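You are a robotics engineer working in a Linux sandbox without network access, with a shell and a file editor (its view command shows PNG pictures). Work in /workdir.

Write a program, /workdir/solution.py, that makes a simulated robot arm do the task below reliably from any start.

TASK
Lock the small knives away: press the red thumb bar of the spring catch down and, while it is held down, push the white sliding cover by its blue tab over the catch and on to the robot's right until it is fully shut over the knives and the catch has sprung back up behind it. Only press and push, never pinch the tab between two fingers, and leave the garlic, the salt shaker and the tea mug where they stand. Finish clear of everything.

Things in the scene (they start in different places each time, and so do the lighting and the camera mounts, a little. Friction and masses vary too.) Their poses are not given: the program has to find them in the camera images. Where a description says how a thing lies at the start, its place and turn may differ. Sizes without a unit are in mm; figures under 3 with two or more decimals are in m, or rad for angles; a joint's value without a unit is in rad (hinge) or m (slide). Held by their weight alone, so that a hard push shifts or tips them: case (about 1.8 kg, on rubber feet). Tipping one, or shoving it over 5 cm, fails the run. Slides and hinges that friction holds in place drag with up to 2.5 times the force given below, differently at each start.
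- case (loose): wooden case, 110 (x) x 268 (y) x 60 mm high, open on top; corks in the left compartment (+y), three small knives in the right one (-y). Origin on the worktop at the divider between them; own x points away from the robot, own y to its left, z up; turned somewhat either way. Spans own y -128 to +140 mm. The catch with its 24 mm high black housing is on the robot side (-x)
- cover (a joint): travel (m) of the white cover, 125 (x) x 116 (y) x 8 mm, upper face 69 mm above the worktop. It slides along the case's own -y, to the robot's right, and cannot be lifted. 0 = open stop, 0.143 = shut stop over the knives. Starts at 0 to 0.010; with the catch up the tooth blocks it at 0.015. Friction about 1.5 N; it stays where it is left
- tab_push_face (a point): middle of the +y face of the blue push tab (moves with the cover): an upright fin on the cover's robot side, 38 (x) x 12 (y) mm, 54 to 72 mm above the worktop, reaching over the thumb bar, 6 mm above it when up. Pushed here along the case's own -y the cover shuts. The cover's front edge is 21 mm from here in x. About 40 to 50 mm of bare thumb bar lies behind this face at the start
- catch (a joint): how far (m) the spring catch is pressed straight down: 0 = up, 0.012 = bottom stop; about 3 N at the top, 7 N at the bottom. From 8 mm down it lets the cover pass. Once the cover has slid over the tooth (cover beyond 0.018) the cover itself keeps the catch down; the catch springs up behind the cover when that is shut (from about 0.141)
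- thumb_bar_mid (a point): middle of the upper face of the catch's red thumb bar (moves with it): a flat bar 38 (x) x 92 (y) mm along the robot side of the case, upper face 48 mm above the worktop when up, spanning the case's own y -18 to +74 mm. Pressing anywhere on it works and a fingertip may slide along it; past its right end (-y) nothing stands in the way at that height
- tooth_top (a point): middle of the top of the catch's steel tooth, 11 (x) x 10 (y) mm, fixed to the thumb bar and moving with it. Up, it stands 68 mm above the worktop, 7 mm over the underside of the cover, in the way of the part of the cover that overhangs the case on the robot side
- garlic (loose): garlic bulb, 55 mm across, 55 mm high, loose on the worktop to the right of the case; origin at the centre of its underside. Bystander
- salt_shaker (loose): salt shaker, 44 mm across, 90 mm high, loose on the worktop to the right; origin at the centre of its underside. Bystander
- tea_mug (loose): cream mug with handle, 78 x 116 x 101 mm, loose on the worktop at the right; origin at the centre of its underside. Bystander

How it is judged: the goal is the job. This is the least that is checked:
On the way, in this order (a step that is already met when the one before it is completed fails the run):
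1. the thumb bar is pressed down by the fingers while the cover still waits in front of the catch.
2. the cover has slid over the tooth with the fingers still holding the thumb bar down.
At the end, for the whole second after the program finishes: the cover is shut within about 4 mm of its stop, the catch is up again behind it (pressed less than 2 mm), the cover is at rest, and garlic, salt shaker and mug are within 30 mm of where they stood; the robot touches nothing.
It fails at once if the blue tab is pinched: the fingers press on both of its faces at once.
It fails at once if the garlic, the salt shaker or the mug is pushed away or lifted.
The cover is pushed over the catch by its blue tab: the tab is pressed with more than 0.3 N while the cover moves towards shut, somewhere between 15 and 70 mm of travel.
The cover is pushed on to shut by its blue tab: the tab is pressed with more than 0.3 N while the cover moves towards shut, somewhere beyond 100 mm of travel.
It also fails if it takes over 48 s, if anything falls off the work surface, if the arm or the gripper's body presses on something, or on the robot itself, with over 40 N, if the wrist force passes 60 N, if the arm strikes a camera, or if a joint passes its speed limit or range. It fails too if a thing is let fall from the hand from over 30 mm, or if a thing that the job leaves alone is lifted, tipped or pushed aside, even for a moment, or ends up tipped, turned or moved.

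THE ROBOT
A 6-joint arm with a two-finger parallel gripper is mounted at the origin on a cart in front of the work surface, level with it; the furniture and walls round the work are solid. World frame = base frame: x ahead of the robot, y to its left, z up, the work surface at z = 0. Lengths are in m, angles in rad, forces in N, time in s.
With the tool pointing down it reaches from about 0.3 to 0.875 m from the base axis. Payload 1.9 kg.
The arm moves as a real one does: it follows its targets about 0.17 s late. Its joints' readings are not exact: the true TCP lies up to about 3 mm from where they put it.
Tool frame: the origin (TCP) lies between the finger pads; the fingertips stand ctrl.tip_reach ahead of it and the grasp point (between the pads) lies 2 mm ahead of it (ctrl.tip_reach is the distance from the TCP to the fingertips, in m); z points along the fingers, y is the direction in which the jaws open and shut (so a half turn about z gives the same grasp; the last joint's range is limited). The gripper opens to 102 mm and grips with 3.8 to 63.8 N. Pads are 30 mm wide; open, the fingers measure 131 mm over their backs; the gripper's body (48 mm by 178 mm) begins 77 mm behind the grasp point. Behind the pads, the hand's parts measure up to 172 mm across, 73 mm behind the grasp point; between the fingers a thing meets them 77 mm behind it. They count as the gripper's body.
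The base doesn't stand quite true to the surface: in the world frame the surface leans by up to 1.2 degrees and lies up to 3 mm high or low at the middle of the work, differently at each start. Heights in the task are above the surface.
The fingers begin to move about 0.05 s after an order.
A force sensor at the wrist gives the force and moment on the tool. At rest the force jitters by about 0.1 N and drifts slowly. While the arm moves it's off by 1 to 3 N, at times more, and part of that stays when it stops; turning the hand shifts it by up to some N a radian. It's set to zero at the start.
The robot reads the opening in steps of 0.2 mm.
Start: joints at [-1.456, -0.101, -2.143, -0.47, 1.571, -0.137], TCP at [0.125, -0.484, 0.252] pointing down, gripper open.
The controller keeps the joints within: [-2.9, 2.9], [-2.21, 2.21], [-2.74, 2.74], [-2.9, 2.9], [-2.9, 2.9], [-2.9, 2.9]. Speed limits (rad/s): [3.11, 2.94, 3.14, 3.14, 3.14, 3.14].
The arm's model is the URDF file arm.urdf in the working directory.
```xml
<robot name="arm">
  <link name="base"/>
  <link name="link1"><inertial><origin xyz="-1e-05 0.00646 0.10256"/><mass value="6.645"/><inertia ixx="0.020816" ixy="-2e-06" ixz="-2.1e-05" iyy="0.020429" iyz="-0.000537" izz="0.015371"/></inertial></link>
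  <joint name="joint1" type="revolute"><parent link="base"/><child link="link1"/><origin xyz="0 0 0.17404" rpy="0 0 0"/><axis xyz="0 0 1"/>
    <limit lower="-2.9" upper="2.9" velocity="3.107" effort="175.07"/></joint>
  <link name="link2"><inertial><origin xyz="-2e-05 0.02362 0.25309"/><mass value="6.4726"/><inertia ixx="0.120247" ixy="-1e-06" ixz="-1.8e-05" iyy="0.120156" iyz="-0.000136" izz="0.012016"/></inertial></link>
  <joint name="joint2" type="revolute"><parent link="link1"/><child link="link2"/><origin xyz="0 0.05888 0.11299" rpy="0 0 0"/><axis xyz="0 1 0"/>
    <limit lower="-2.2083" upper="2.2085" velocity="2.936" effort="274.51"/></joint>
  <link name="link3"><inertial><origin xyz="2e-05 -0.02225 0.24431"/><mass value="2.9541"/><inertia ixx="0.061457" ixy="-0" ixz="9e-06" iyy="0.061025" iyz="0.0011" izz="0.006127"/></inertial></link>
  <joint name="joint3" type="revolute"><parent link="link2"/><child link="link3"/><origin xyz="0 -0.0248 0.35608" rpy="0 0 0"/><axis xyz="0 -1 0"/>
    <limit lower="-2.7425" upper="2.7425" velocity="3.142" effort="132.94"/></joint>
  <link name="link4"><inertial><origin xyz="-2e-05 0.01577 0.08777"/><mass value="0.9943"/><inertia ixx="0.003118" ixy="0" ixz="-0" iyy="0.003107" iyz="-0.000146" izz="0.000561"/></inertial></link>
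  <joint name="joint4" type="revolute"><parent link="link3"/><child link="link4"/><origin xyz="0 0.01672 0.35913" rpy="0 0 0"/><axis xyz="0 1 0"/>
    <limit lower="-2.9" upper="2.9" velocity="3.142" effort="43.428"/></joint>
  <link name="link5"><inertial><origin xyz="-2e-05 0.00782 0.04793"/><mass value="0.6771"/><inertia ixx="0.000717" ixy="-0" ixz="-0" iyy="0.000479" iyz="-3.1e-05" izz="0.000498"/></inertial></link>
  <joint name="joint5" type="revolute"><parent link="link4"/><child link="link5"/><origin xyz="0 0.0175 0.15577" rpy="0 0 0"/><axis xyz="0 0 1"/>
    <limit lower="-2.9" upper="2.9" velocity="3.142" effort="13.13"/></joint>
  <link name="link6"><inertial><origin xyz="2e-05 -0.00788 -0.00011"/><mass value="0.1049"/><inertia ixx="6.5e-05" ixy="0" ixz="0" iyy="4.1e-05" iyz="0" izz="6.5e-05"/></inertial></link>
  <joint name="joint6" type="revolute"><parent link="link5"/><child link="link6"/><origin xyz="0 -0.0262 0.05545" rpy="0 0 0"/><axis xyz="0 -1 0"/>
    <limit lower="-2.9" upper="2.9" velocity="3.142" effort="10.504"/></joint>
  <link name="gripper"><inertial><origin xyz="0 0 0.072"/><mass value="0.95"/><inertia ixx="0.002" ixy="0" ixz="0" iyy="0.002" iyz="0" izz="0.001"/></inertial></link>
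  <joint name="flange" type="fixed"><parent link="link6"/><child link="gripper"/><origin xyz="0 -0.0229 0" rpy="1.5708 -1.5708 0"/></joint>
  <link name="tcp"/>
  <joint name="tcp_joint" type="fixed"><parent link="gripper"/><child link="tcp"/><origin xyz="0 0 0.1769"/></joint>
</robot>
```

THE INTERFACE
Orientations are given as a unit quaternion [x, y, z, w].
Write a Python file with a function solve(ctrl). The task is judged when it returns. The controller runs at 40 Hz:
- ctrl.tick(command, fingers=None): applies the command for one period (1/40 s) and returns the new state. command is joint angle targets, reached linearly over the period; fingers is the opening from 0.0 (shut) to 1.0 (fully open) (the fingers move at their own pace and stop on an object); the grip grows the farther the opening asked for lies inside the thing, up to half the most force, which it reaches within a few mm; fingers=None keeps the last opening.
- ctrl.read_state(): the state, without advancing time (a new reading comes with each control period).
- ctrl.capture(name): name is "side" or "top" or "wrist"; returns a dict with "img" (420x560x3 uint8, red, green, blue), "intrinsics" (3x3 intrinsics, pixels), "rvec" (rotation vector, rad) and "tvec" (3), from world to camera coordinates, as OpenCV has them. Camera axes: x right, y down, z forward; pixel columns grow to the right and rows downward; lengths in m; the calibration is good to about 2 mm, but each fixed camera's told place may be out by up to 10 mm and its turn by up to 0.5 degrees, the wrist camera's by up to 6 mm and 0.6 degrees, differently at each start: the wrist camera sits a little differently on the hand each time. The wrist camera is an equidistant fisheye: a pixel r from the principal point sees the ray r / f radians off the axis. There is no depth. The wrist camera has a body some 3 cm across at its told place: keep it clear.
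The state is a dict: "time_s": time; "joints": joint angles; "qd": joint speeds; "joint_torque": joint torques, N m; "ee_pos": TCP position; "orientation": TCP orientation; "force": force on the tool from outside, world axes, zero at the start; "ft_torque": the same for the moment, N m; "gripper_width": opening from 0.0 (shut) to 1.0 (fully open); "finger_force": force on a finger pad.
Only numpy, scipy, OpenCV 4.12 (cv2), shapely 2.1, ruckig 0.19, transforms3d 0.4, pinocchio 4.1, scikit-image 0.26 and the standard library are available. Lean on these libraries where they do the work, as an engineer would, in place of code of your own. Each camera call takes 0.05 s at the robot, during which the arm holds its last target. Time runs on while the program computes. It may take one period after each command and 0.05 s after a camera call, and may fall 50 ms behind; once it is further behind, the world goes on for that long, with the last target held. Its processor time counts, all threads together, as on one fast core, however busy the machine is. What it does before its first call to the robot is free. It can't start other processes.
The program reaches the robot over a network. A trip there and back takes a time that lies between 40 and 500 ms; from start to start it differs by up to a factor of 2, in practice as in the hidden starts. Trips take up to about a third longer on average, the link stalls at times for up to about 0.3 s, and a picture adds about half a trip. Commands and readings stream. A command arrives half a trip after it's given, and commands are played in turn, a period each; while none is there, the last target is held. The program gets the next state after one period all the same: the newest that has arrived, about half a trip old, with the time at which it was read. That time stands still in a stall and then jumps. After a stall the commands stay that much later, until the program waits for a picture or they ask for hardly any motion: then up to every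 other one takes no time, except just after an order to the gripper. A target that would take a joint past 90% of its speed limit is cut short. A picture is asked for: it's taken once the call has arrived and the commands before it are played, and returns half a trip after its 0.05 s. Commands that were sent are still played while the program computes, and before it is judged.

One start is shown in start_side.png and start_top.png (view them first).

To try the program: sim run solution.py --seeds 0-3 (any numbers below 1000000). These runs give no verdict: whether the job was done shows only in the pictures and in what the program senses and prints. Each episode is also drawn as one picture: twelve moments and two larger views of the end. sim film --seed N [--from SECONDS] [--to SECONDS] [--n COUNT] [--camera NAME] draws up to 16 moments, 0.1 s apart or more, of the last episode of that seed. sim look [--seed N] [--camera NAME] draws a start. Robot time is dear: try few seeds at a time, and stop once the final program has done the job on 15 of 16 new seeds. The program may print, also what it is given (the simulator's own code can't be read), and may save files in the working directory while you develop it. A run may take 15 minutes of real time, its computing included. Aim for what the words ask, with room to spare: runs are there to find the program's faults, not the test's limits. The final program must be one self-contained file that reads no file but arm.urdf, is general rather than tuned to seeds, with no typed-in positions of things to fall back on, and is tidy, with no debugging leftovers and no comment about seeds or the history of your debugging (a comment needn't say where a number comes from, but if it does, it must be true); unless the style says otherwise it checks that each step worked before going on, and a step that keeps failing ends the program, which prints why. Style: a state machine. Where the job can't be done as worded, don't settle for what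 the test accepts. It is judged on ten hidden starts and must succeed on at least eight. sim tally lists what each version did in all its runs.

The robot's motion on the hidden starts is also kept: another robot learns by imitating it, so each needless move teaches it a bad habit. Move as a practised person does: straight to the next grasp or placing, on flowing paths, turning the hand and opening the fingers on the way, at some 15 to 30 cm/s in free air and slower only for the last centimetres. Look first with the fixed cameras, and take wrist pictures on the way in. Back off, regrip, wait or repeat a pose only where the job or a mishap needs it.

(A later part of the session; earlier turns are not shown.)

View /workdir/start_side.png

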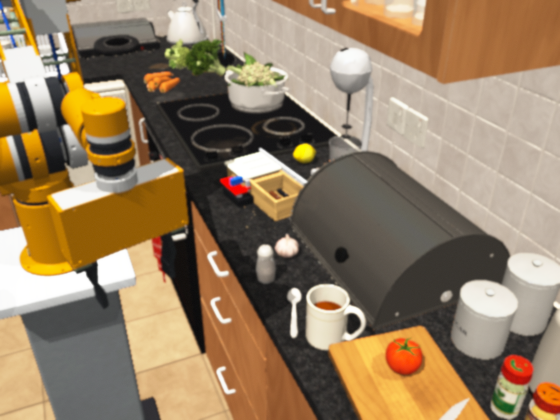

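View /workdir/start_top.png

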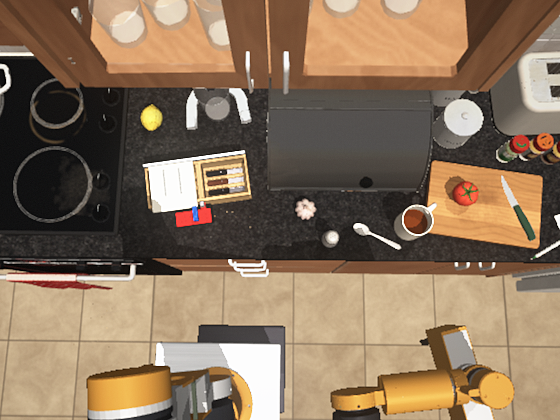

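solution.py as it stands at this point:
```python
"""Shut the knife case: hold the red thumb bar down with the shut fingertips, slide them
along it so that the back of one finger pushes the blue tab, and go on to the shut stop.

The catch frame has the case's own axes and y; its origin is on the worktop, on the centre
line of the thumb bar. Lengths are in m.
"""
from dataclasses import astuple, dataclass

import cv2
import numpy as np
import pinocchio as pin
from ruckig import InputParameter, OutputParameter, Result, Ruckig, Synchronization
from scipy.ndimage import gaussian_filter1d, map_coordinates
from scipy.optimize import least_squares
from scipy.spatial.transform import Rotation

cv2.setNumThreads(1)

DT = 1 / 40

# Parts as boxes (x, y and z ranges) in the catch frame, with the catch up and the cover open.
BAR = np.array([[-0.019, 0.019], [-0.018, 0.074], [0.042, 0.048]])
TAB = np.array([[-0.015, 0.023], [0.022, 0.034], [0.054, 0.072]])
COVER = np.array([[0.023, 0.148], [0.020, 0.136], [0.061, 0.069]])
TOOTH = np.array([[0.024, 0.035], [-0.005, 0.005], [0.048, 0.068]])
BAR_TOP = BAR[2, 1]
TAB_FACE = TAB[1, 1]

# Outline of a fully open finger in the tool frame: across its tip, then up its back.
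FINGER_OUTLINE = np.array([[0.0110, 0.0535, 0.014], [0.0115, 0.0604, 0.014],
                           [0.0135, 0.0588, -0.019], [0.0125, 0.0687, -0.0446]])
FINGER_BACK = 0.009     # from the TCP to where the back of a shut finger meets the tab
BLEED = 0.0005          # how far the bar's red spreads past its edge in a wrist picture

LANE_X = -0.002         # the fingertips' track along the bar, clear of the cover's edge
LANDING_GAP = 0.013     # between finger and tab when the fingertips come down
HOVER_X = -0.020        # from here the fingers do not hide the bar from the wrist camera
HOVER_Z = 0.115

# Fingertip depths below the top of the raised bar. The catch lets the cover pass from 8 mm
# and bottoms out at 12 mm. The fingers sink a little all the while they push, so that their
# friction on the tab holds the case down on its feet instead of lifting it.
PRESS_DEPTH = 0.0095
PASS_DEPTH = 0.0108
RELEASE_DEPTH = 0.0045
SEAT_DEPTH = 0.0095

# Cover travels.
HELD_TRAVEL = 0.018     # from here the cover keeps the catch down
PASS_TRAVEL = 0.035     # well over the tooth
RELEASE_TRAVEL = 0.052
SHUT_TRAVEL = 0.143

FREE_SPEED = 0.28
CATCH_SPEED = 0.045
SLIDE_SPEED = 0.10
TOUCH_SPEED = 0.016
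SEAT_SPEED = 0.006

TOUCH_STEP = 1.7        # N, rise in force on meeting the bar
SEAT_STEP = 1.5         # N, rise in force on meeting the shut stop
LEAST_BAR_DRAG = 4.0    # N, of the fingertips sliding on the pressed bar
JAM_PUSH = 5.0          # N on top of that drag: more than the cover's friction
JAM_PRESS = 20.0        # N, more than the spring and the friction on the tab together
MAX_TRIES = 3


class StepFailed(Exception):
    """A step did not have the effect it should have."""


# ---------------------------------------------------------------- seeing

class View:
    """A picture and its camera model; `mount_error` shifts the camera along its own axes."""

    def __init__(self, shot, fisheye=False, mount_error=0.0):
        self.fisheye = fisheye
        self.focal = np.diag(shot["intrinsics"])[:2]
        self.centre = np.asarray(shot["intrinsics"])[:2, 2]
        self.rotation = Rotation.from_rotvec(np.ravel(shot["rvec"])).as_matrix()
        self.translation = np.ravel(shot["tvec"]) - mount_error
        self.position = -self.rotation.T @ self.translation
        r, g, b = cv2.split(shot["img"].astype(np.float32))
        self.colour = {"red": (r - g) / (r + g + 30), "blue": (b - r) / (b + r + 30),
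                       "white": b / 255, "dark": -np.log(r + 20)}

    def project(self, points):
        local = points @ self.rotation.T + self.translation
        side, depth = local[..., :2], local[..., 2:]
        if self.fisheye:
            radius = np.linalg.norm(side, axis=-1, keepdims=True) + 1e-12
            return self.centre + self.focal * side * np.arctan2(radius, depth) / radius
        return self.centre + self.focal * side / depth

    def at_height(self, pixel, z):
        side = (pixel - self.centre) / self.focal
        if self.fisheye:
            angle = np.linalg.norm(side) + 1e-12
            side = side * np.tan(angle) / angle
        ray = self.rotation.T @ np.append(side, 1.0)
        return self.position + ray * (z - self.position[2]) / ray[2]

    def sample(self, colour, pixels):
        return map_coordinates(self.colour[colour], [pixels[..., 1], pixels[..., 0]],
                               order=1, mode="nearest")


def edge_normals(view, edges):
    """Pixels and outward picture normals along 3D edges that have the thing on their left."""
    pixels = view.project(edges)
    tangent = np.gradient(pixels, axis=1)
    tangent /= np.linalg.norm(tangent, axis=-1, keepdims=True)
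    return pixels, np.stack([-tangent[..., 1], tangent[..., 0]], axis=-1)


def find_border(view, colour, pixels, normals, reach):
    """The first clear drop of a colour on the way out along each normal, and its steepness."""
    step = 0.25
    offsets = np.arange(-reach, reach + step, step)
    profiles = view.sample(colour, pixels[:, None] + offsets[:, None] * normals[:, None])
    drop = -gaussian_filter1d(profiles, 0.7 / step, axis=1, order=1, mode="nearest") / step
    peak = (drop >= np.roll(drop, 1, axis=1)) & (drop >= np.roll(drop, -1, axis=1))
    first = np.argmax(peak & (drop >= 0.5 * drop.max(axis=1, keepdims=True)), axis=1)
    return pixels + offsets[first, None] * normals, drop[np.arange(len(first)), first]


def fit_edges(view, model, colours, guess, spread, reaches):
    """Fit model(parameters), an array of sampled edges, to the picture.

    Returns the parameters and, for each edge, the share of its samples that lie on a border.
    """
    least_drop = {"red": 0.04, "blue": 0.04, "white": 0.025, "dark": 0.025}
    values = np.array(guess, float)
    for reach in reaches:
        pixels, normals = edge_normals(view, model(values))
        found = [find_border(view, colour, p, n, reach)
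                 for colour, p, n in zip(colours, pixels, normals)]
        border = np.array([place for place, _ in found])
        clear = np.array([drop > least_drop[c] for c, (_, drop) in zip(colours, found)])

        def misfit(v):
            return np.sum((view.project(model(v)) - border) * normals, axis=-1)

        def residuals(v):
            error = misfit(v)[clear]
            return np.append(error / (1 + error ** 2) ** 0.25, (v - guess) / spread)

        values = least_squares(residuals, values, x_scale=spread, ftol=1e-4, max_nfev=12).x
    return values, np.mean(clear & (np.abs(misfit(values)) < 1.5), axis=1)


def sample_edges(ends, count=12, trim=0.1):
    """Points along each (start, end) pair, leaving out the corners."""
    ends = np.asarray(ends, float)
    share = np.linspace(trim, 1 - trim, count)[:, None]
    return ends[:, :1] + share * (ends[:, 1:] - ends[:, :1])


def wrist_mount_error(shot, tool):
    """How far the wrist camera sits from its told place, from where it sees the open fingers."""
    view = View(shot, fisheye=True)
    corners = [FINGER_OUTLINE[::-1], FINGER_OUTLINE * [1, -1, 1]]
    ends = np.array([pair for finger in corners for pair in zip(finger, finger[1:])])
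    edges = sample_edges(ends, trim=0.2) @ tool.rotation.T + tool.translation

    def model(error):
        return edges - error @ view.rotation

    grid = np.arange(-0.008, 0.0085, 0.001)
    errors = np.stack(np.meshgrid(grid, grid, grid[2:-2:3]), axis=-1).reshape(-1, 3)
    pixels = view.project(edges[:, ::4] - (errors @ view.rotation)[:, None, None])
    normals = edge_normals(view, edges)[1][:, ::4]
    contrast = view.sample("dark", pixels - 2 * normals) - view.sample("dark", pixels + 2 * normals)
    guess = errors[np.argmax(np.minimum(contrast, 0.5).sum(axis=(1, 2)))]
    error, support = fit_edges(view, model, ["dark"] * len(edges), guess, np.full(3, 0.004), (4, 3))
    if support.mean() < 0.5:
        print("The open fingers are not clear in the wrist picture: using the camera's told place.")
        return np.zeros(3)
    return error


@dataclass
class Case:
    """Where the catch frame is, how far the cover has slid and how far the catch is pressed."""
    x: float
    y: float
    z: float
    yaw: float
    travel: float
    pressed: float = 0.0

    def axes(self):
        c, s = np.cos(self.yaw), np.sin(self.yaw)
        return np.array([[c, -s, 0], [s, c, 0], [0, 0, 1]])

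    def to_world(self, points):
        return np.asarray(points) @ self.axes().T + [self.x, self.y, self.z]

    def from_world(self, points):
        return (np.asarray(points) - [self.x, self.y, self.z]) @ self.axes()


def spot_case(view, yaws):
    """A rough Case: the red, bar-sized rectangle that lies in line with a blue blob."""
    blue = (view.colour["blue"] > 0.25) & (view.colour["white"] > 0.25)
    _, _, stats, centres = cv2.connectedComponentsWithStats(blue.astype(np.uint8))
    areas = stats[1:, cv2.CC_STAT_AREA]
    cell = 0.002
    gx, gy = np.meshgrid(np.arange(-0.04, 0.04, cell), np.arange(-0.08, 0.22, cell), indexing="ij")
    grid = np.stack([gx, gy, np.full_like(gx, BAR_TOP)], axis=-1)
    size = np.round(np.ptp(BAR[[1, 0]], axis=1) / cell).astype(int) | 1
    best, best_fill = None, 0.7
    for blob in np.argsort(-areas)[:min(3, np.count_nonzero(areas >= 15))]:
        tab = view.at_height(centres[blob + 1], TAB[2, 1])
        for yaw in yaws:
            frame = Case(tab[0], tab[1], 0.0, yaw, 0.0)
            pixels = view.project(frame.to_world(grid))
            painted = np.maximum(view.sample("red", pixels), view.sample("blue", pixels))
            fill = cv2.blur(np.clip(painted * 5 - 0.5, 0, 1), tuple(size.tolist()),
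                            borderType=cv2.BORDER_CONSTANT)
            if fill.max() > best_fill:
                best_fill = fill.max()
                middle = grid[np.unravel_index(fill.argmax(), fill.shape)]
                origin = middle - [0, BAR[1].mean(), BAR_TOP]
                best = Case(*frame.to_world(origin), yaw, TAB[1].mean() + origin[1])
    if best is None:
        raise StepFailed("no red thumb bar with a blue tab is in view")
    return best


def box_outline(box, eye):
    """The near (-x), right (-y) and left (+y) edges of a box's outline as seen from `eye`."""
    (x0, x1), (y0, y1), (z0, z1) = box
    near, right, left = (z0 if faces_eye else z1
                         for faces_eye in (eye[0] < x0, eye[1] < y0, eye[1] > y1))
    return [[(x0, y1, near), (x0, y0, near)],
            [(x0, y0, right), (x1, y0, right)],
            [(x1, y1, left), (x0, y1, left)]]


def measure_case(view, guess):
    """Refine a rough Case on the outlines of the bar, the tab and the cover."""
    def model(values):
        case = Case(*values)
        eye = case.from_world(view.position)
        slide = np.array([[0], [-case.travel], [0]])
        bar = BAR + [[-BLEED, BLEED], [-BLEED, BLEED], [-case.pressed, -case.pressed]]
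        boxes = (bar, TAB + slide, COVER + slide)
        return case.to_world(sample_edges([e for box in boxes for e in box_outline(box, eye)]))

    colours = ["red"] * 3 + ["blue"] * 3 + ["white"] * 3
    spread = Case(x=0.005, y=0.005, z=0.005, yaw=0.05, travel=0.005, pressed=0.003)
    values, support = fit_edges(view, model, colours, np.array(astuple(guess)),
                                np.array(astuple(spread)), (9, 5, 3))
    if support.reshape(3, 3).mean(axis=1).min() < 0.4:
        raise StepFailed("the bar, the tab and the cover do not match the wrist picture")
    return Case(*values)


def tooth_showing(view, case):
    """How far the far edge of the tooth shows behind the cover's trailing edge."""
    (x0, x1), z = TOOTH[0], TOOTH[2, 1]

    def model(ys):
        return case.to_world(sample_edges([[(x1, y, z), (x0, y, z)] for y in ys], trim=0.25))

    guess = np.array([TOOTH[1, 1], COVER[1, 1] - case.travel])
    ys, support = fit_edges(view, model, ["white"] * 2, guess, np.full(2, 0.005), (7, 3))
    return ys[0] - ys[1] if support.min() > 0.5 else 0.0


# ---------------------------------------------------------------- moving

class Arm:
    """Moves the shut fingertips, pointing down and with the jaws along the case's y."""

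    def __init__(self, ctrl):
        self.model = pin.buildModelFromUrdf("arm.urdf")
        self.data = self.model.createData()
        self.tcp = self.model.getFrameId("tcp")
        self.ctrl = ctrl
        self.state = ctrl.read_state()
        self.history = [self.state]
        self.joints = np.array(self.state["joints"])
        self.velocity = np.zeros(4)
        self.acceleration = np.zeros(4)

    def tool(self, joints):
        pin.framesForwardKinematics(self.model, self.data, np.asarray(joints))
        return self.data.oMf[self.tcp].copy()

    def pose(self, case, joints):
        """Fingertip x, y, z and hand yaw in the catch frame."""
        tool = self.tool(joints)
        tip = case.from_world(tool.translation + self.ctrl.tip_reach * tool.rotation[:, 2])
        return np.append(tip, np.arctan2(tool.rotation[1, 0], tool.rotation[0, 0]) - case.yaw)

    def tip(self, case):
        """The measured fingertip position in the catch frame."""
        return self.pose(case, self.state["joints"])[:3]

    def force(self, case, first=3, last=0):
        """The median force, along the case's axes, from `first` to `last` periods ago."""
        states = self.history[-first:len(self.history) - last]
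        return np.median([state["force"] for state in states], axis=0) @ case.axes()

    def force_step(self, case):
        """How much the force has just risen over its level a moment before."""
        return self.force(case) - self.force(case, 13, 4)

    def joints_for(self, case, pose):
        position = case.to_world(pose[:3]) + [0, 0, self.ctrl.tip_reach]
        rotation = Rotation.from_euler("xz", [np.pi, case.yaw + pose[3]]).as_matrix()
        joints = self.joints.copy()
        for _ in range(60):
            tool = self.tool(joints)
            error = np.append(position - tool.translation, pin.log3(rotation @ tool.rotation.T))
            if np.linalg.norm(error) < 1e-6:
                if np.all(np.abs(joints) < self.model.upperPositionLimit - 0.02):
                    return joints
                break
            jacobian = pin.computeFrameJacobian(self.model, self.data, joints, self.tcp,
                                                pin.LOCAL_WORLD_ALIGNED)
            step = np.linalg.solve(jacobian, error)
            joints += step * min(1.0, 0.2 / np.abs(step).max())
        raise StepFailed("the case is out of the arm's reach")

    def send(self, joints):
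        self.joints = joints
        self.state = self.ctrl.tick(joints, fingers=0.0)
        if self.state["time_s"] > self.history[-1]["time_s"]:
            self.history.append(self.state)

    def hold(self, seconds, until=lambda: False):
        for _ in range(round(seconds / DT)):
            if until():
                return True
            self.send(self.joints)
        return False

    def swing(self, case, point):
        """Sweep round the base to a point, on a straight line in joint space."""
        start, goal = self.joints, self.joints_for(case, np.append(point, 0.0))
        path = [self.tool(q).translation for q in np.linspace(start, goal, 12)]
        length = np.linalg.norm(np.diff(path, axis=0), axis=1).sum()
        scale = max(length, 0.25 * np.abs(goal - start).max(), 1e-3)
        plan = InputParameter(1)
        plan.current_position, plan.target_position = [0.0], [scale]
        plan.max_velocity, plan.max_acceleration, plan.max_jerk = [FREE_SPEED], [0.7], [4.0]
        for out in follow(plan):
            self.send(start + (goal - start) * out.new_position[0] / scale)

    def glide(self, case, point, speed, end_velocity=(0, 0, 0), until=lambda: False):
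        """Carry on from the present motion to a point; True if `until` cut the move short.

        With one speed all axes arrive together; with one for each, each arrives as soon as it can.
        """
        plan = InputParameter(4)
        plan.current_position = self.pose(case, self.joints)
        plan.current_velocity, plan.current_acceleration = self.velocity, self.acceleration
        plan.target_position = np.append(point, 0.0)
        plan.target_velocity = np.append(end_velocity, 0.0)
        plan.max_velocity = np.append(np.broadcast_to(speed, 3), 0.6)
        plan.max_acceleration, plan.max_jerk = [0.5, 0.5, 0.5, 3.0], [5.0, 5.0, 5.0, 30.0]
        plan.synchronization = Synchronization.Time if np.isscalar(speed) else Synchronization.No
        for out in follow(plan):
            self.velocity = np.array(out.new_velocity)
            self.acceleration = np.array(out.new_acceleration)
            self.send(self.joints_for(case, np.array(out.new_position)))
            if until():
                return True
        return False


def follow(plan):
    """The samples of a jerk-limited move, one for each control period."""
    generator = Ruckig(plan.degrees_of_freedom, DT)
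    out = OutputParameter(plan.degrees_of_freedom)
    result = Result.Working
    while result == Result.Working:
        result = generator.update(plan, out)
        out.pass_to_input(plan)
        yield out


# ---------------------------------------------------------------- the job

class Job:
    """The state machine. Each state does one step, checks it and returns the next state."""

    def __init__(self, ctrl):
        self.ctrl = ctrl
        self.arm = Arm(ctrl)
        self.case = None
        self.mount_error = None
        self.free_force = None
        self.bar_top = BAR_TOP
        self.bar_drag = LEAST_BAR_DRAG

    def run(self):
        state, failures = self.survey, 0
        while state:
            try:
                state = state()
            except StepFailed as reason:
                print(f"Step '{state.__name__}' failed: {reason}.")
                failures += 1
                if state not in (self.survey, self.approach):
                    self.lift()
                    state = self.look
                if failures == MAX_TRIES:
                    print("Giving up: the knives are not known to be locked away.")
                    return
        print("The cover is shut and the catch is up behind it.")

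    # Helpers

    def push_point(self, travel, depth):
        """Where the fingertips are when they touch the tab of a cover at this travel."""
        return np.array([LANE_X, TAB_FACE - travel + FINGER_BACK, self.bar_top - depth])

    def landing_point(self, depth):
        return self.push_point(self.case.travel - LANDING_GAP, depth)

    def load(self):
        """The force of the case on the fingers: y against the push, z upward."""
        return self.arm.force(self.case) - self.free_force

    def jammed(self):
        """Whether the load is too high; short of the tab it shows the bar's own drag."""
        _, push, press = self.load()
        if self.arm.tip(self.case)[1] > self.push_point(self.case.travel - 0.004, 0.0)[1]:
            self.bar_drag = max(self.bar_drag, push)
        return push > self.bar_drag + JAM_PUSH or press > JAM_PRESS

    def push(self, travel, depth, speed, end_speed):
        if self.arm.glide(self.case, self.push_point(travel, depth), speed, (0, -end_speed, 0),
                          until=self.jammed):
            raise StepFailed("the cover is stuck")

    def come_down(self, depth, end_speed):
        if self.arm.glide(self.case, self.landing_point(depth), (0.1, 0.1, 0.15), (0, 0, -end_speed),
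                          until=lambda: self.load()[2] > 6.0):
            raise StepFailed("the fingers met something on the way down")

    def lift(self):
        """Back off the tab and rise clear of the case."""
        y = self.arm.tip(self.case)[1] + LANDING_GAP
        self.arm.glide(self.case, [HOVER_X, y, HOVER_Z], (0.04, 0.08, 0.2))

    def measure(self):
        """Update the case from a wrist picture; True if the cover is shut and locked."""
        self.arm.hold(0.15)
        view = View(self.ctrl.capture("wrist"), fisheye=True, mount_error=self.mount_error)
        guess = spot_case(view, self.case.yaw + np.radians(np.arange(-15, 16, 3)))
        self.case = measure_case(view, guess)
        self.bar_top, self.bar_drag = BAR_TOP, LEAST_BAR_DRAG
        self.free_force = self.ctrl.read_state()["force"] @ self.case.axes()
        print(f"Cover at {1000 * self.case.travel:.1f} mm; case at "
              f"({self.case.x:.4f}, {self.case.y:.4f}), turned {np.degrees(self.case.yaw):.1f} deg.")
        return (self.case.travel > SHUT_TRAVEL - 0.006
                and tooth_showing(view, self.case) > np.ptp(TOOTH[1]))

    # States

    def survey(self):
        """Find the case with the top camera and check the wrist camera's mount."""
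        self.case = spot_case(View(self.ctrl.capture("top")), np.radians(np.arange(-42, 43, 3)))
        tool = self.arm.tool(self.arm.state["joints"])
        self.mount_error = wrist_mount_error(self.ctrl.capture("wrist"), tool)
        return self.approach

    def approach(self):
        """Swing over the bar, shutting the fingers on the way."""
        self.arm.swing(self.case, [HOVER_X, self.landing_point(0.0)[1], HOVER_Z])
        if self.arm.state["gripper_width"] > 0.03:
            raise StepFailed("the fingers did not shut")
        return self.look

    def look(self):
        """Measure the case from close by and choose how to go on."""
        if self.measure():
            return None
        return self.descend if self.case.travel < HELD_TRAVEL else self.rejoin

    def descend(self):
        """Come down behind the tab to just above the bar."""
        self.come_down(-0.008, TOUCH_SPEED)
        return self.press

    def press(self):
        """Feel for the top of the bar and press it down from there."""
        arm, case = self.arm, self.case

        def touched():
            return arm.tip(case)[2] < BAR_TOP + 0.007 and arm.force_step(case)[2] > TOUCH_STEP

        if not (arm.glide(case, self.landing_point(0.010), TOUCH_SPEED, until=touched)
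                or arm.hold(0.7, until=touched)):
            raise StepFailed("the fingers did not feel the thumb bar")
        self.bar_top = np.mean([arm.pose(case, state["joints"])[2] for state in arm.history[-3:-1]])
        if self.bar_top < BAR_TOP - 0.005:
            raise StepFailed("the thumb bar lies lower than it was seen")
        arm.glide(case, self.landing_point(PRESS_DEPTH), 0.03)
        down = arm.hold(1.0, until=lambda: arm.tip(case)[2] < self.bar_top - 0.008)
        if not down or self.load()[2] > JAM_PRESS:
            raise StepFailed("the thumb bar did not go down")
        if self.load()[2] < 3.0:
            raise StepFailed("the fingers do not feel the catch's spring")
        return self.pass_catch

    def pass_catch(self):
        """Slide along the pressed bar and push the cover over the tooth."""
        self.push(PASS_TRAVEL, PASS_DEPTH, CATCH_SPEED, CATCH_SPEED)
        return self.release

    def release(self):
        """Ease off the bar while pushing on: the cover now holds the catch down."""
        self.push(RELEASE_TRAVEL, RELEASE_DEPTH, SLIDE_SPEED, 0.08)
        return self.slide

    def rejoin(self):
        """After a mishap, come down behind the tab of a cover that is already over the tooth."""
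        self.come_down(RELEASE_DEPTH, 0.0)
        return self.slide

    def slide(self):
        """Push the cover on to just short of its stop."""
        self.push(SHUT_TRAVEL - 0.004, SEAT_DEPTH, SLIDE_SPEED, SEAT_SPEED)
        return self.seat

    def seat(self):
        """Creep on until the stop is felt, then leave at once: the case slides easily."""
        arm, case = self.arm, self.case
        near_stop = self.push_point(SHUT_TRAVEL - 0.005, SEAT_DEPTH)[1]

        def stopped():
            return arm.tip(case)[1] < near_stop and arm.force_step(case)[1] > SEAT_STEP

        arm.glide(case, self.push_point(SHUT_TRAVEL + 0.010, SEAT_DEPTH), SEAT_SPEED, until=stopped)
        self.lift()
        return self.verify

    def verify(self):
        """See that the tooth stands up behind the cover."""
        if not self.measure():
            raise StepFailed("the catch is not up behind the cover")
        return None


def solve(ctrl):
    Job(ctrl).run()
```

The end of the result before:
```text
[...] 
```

```bash
cd /workdir; python - <<'E'
import solution as S,pickle,numpy as np,cv2
o,_=pickle.load(open('dev/probe.pkl','rb'));t=S.View(o['top']);s=S.View(o['side'])
print(t.at_height(np.array([262,180.]),.01),t.at_height(np.array([416,177.]),.01))
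ye=t.at_height(np.array([416,177.]),.01)[1]
im=cv2.resize((255*(o['side']['img'][...,::-1]/255)**.6).astype('u1'),None,fx=3,fy=3,interpolation=cv2.INTER_CUBIC)
for x in np.arange(.54,.80,.02):
  for z in np.arange(0,.2,.02):
    p=s.project(np.array([x,ye,z]))*3+1;cv2.circle(im,(int(p[0]),int(p[1])),2,(0,255,0),-1)
p=s.project(np.array([.575,ye,.123]))*3+1;cv2.circle(im,(int(p[0]),int(p[1])),6,(0,0,255),-1)
cv2.imwrite('/tmp/z.png',im[400:1050,800:1650])
E
```

View /tmp/z.png

```text
[ 0.55144063 -0.11466956  0.01      ] [ 0.55206332 -0.52842855  0.01      ]
```

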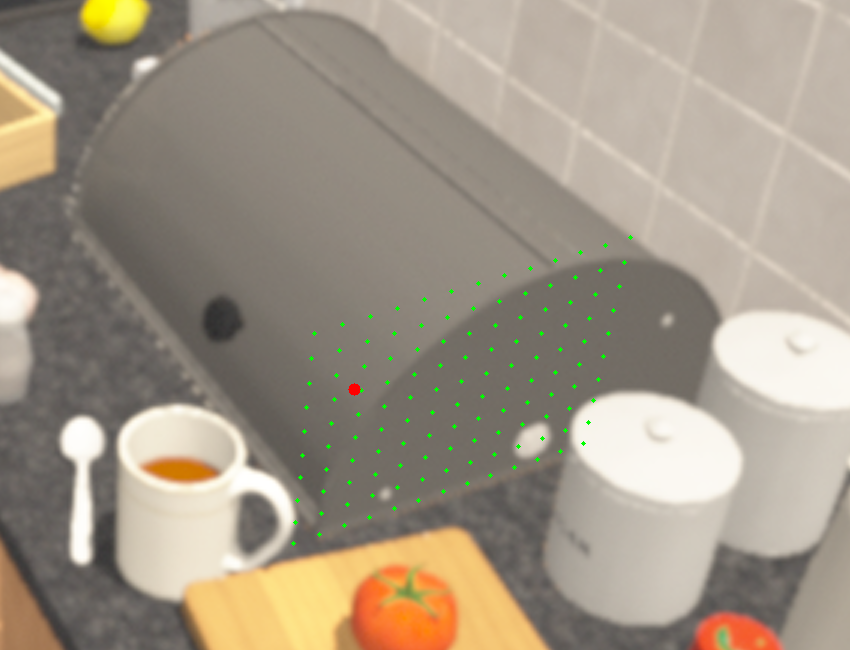

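```bash
cd /workdir; python - <<'E'
s=open('solution.py').read()
def rep(a,b):
    global s
    assert a in s,a
    s=s.replace(a,b)
rep('''The fingers sink a little all the while they push, so that their
# friction on the tab holds the case down on its feet instead of lifting it.''','''Except while they ease off the bar, the fingers sink a little as
# they push, so that their friction on the tab holds the case down on its feet.''')
rep("RELEASE_DEPTH, SLIDE_SPEED, 0.08)","RELEASE_DEPTH, SLIDE_SPEED, RELEASE_SPEED)")
rep("SLIDE_SPEED = 0.10","RELEASE_SPEED = 0.055\nSLIDE_SPEED = 0.10")
open('solution.py','w').write(s)
E
sim run solution.py --seeds 200-207 | grep -v drawn; sim run solution.py --seeds 208-215 | grep -v drawn; sim tally solution.py
python - <<'E'
import cv2,glob,numpy as np
I=[cv2.resize(cv2.imread(glob.glob(f'/workdir/pics/film_*_{s}.png')[0])[675:1025,:],(800,233),interpolation=cv2.INTER_AREA) for s in range(200,216)]
for k in(0,1):cv2.imwrite(f'/tmp/e{k}.png',np.vstack([np.hstack(I[i:i+2]) for i in range(8*k,8*k+8,2)]))
E
```

View /tmp/e0.png

View /tmp/e1.png

```text
seed 200: ran (12.34 s)
  peaks (forces smoothed over 0.04 s; joint_speed as a share of its limit): {'wrist_N': 15.07, 'joint_speed': 0.23}
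  printed:
    Cover at 7.6 mm; case at (0.4670, 0.0780), turned 11.7 deg.
    Cover at 145.0 mm; case at (0.4654, 0.0779), turned 11.8 deg.
    The cover is shut and the catch is up behind it.
seed 201: ran (11.66 s)
  peaks (forces smoothed over 0.04 s; joint_speed as a share of its limit): {'wrist_N': 12.44, 'joint_speed': 0.25}
  printed:
    Cover at 7.4 mm; case at (0.4714, 0.0404), turned -5.4 deg.
    Cover at 145.3 mm; case at (0.4719, 0.0410), turned -5.5 deg.
    The cover is shut and the catch is up behind it.
seed 202: ran (11.62 s)
  peaks (forces smoothed over 0.04 s; joint_speed as a share of its limit): {'wrist_N': 14.04, 'joint_speed': 0.28}
  printed:
    Cover at 3.4 mm; case at (0.4179, 0.0498), turned 10.7 deg.
    Cover at 144.8 mm; case at (0.4170, 0.0502), turned 10.7 deg.
    The cover is shut and the catch is up behind it.
seed 203: ran (11.77 s)
  peaks (forces smoothed over 0.04 s; joint_speed as a share of its limit): {'wrist_N': 11.81, 'joint_speed': 0.26}
  printed:
    Cover at 3.6 mm; case at (0.4604, 0.0414), turned -4.8 deg.
    Cover at 145.9 mm; case at (0.4597, 0.0428), turned -4.9 deg.
    The cover is shut and the catch is up behind it.
seed 204: ran (12.48 s)
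  peaks (forces smoothed over 0.04 s; joint_speed as a share of its limit): {'wrist_N': 12.8, 'joint_speed': 0.26}
  printed:
    Cover at 0.7 mm; case at (0.4268, 0.1203), turned -6.4 deg.
    Cover at 144.9 mm; case at (0.4251, 0.1196), turned -6.5 deg.
    The cover is shut and the catch is up behind it.
seed 205: ran (11.82 s)
  peaks (forces smoothed over 0.04 s; joint_speed as a share of its limit): {'wrist_N': 12.11, 'joint_speed': 0.28}
  printed:
    Cover at 4.5 mm; case at (0.4479, 0.0747), turned -10.7 deg.
    Cover at 144.8 mm; case at (0.4481, 0.0749), turned -11.0 deg.
    The cover is shut and the catch is up behind it.
seed 206: ran (12.28 s)
  peaks (forces smoothed over 0.04 s; joint_speed as a share of its limit): {'wrist_N': 14.8, 'joint_speed': 0.27}
  printed:
    Cover at 8.9 mm; case at (0.4328, 0.0822), turned -1.3 deg.
    Cover at 145.2 mm; case at (0.4310, 0.0827), turned -1.4 deg.
    The cover is shut and the catch is up behind it.
seed 207: ran (11.8 s)
  peaks (forces smoothed over 0.04 s; joint_speed as a share of its limit): {'wrist_N': 12.95, 'joint_speed': 0.26}
  printed:
    Cover at 8.4 mm; case at (0.4591, 0.0617), turned -5.0 deg.
    Cover at 144.7 mm; case at (0.4589, 0.0607), turned -4.9 deg.
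    The cover is shut and the catch is up behind it.
8 run
seed 208: ran (11.76 s)
  peaks (forces smoothed over 0.04 s; joint_speed as a share of its limit): {'wrist_N': 14.39, 'joint_speed': 0.29}
  printed:
    Cover at 9.8 mm; case at (0.4268, 0.1075), turned -1.1 deg.
    Cover at 145.9 mm; case at (0.4265, 0.1085), turned -1.2 deg.
    The cover is shut and the catch is up behind it.
seed 209: ran (12.39 s)
  peaks (forces smoothed over 0.04 s; joint_speed as a share of its limit): {'wrist_N': 14.9, 'joint_speed': 0.28}
  printed:
    Cover at 1.2 mm; case at (0.4401, 0.1187), turned -7.1 deg.
    Cover at 144.9 mm; case at (0.4386, 0.1179), turned -7.0 deg.
    The cover is shut and the catch is up behind it.
seed 210: ran (11.99 s)
  peaks (forces smoothed over 0.04 s; joint_speed as a share of its limit): {'wrist_N': 15.71, 'joint_speed': 0.24}
  printed:
    Cover at -0.1 mm; case at (0.4671, 0.0494), turned 3.9 deg.
    Cover at 144.7 mm; case at (0.4659, 0.0494), turned 3.9 deg.
    The cover is shut and the catch is up behind it.
seed 211: ran (12.15 s)
  peaks (forces smoothed over 0.04 s; joint_speed as a share of its limit): {'wrist_N': 12.12, 'joint_speed': 0.24}
  printed:
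    Cover at 3.6 mm; case at (0.4607, 0.0325), turned 1.9 deg.
    Cover at 144.5 mm; case at (0.4611, 0.0309), turned 2.1 deg.
    The cover is shut and the catch is up behind it.
seed 212: ran (11.57 s)
  peaks (forces smoothed over 0.04 s; joint_speed as a share of its limit): {'wrist_N': 13.78, 'joint_speed': 0.23}
  printed:
    Cover at 1.6 mm; case at (0.4663, 0.0768), turned 11.2 deg.
    Cover at 145.2 mm; case at (0.4645, 0.0775), turned 11.4 deg.
    The cover is shut and the catch is up behind it.
seed 213: ran (12.04 s)
  peaks (forces smoothed over 0.04 s; joint_speed as a share of its limit): {'wrist_N': 14.35, 'joint_speed': 0.27}
  printed:
    Cover at 4.4 mm; case at (0.4494, 0.0724), turned -0.7 deg.
    Cover at 145.8 mm; case at (0.4494, 0.0734), turned -0.7 deg.
    The cover is shut and the catch is up behind it.
seed 214: ran (11.86 s)
  peaks (forces smoothed over 0.04 s; joint_speed as a share of its limit): {'wrist_N': 14.11, 'joint_speed': 0.23}
  printed:
    Cover at 5.2 mm; case at (0.4631, 0.0505), turned 16.3 deg.
    Cover at 144.8 mm; case at (0.4627, 0.0497), turned 16.5 deg.
    The cover is shut and the catch is up behind it.
seed 215: ran (12.07 s)
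  peaks (forces smoothed over 0.04 s; joint_speed as a share of its limit): {'wrist_N': 14.97, 'joint_speed': 0.24}
  printed:
    Cover at 1.9 mm; case at (0.4773, 0.1168), turned -7.5 deg.
    Cover at 144.9 mm; case at (0.4759, 0.1169), turned -7.4 deg.
    The cover is shut and the catch is up behind it.
8 run
version 1, dev/probe.py: 1 runs, on seeds 1; peak wrist force 1 N, highest fall 0 mm, largest shift of a thing to be left alone 0 mm
version 2, dev/snap.py: 12 runs, on seeds 10-21; peak wrist force 0 N, highest fall 0 mm, largest shift of a thing to be left alone 1 mm
version 3, dev/logged.py: 1 runs, on seeds 1; peak wrist force 12 N, highest fall 0 mm, largest shift of a thing to be left alone 0 mm
version 4, dev/logged.py: 6 runs, on seeds 2-7; peak wrist force 11 N, highest fall 0 mm, largest shift of a thing to be left alone 0 mm
version 5, dev/logged.py: 1 runs, on seeds 5; peak wrist force 19 N, highest fall 0 mm, largest shift of a thing to be left alone 0 mm
version 6, dev/logged.py: 1 runs, on seeds 2; peak wrist force 22 N, highest fall 0 mm, largest shift of a thing to be left alone 0 mm
version 7, dev/logged.py: 4 runs, on seeds 2,5,7-8; peak wrist force 15 N, highest fall 0 mm, largest shift of a thing to be left alone 0 mm
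version 8, dev/logged.py: 2 runs, on seeds 2,8; peak wrist force 14 N, highest fall 0 mm, largest shift of a thing to be left alone 0 mm
version 9, solution.py: 8 runs, on seeds 100-107; peak wrist force 14 N, highest fall 0 mm, largest shift of a thing to be left alone 0 mm
version 10, solution.py as it stands: 16 runs, on seeds 200-215; peak wrist force 16 N, highest fall 0 mm, largest shift of a thing to be left alone 0 mm
```

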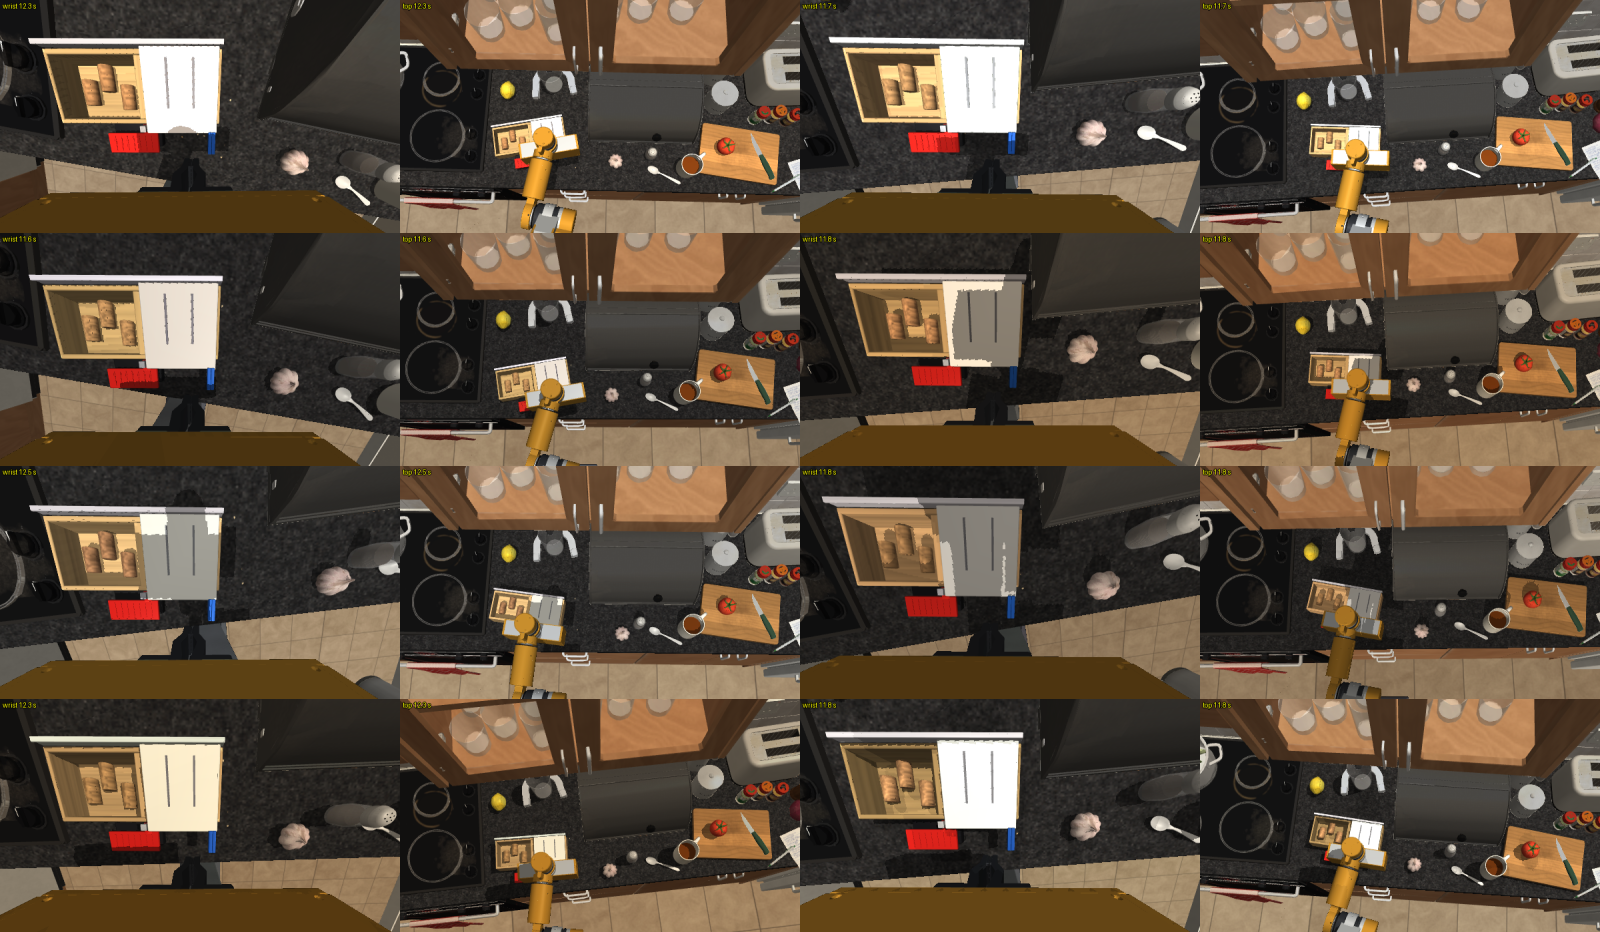

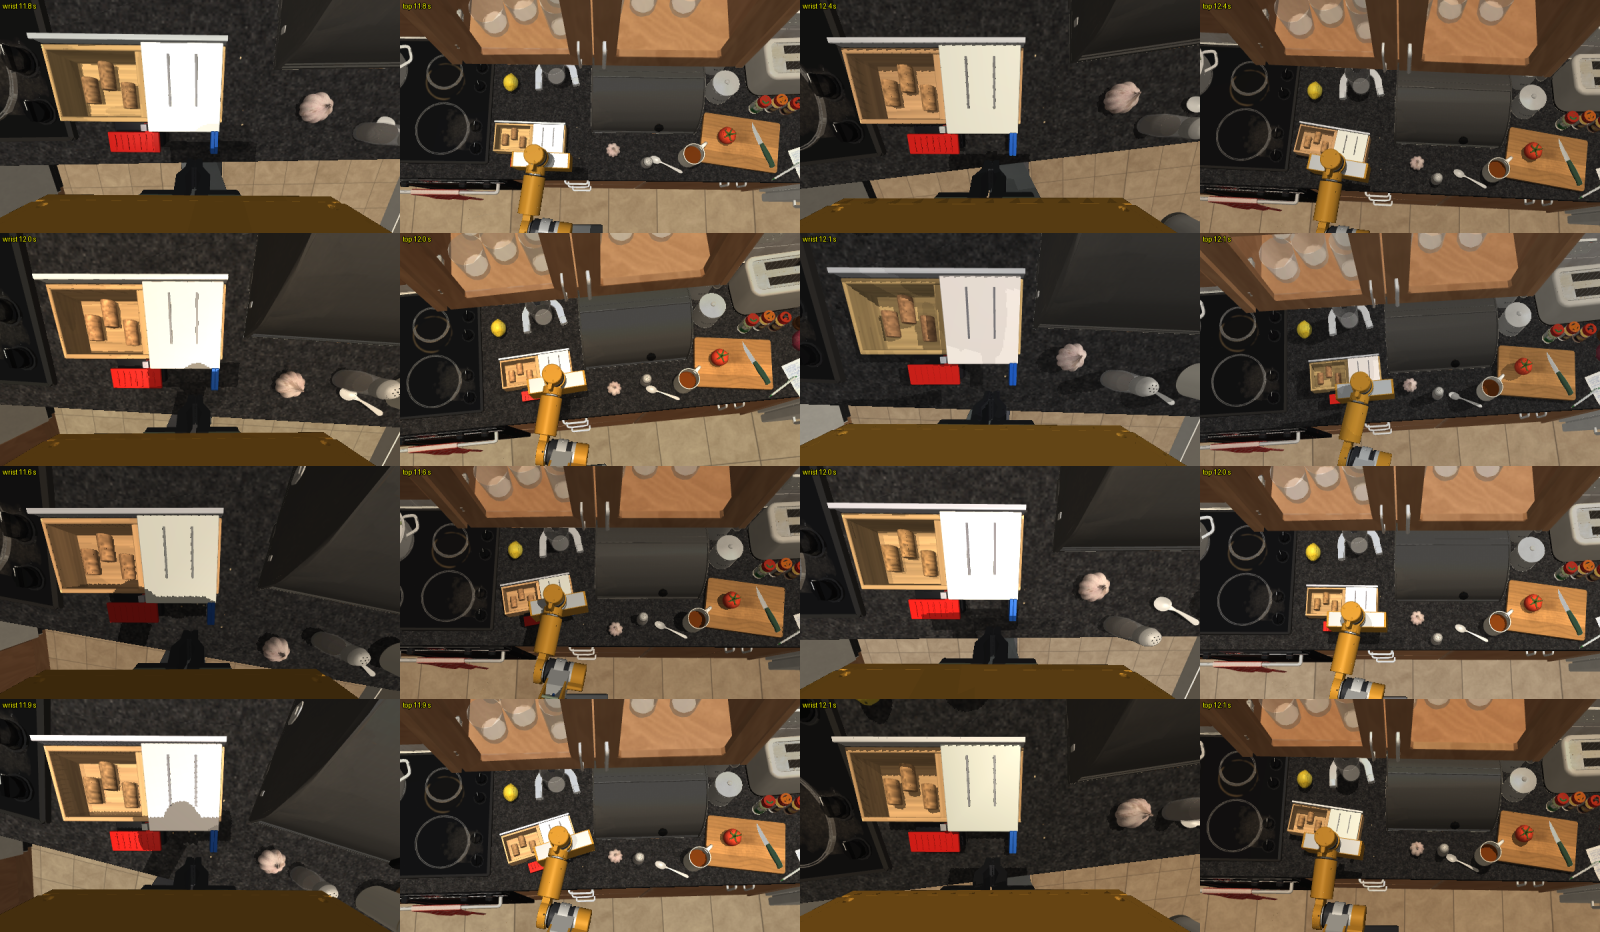

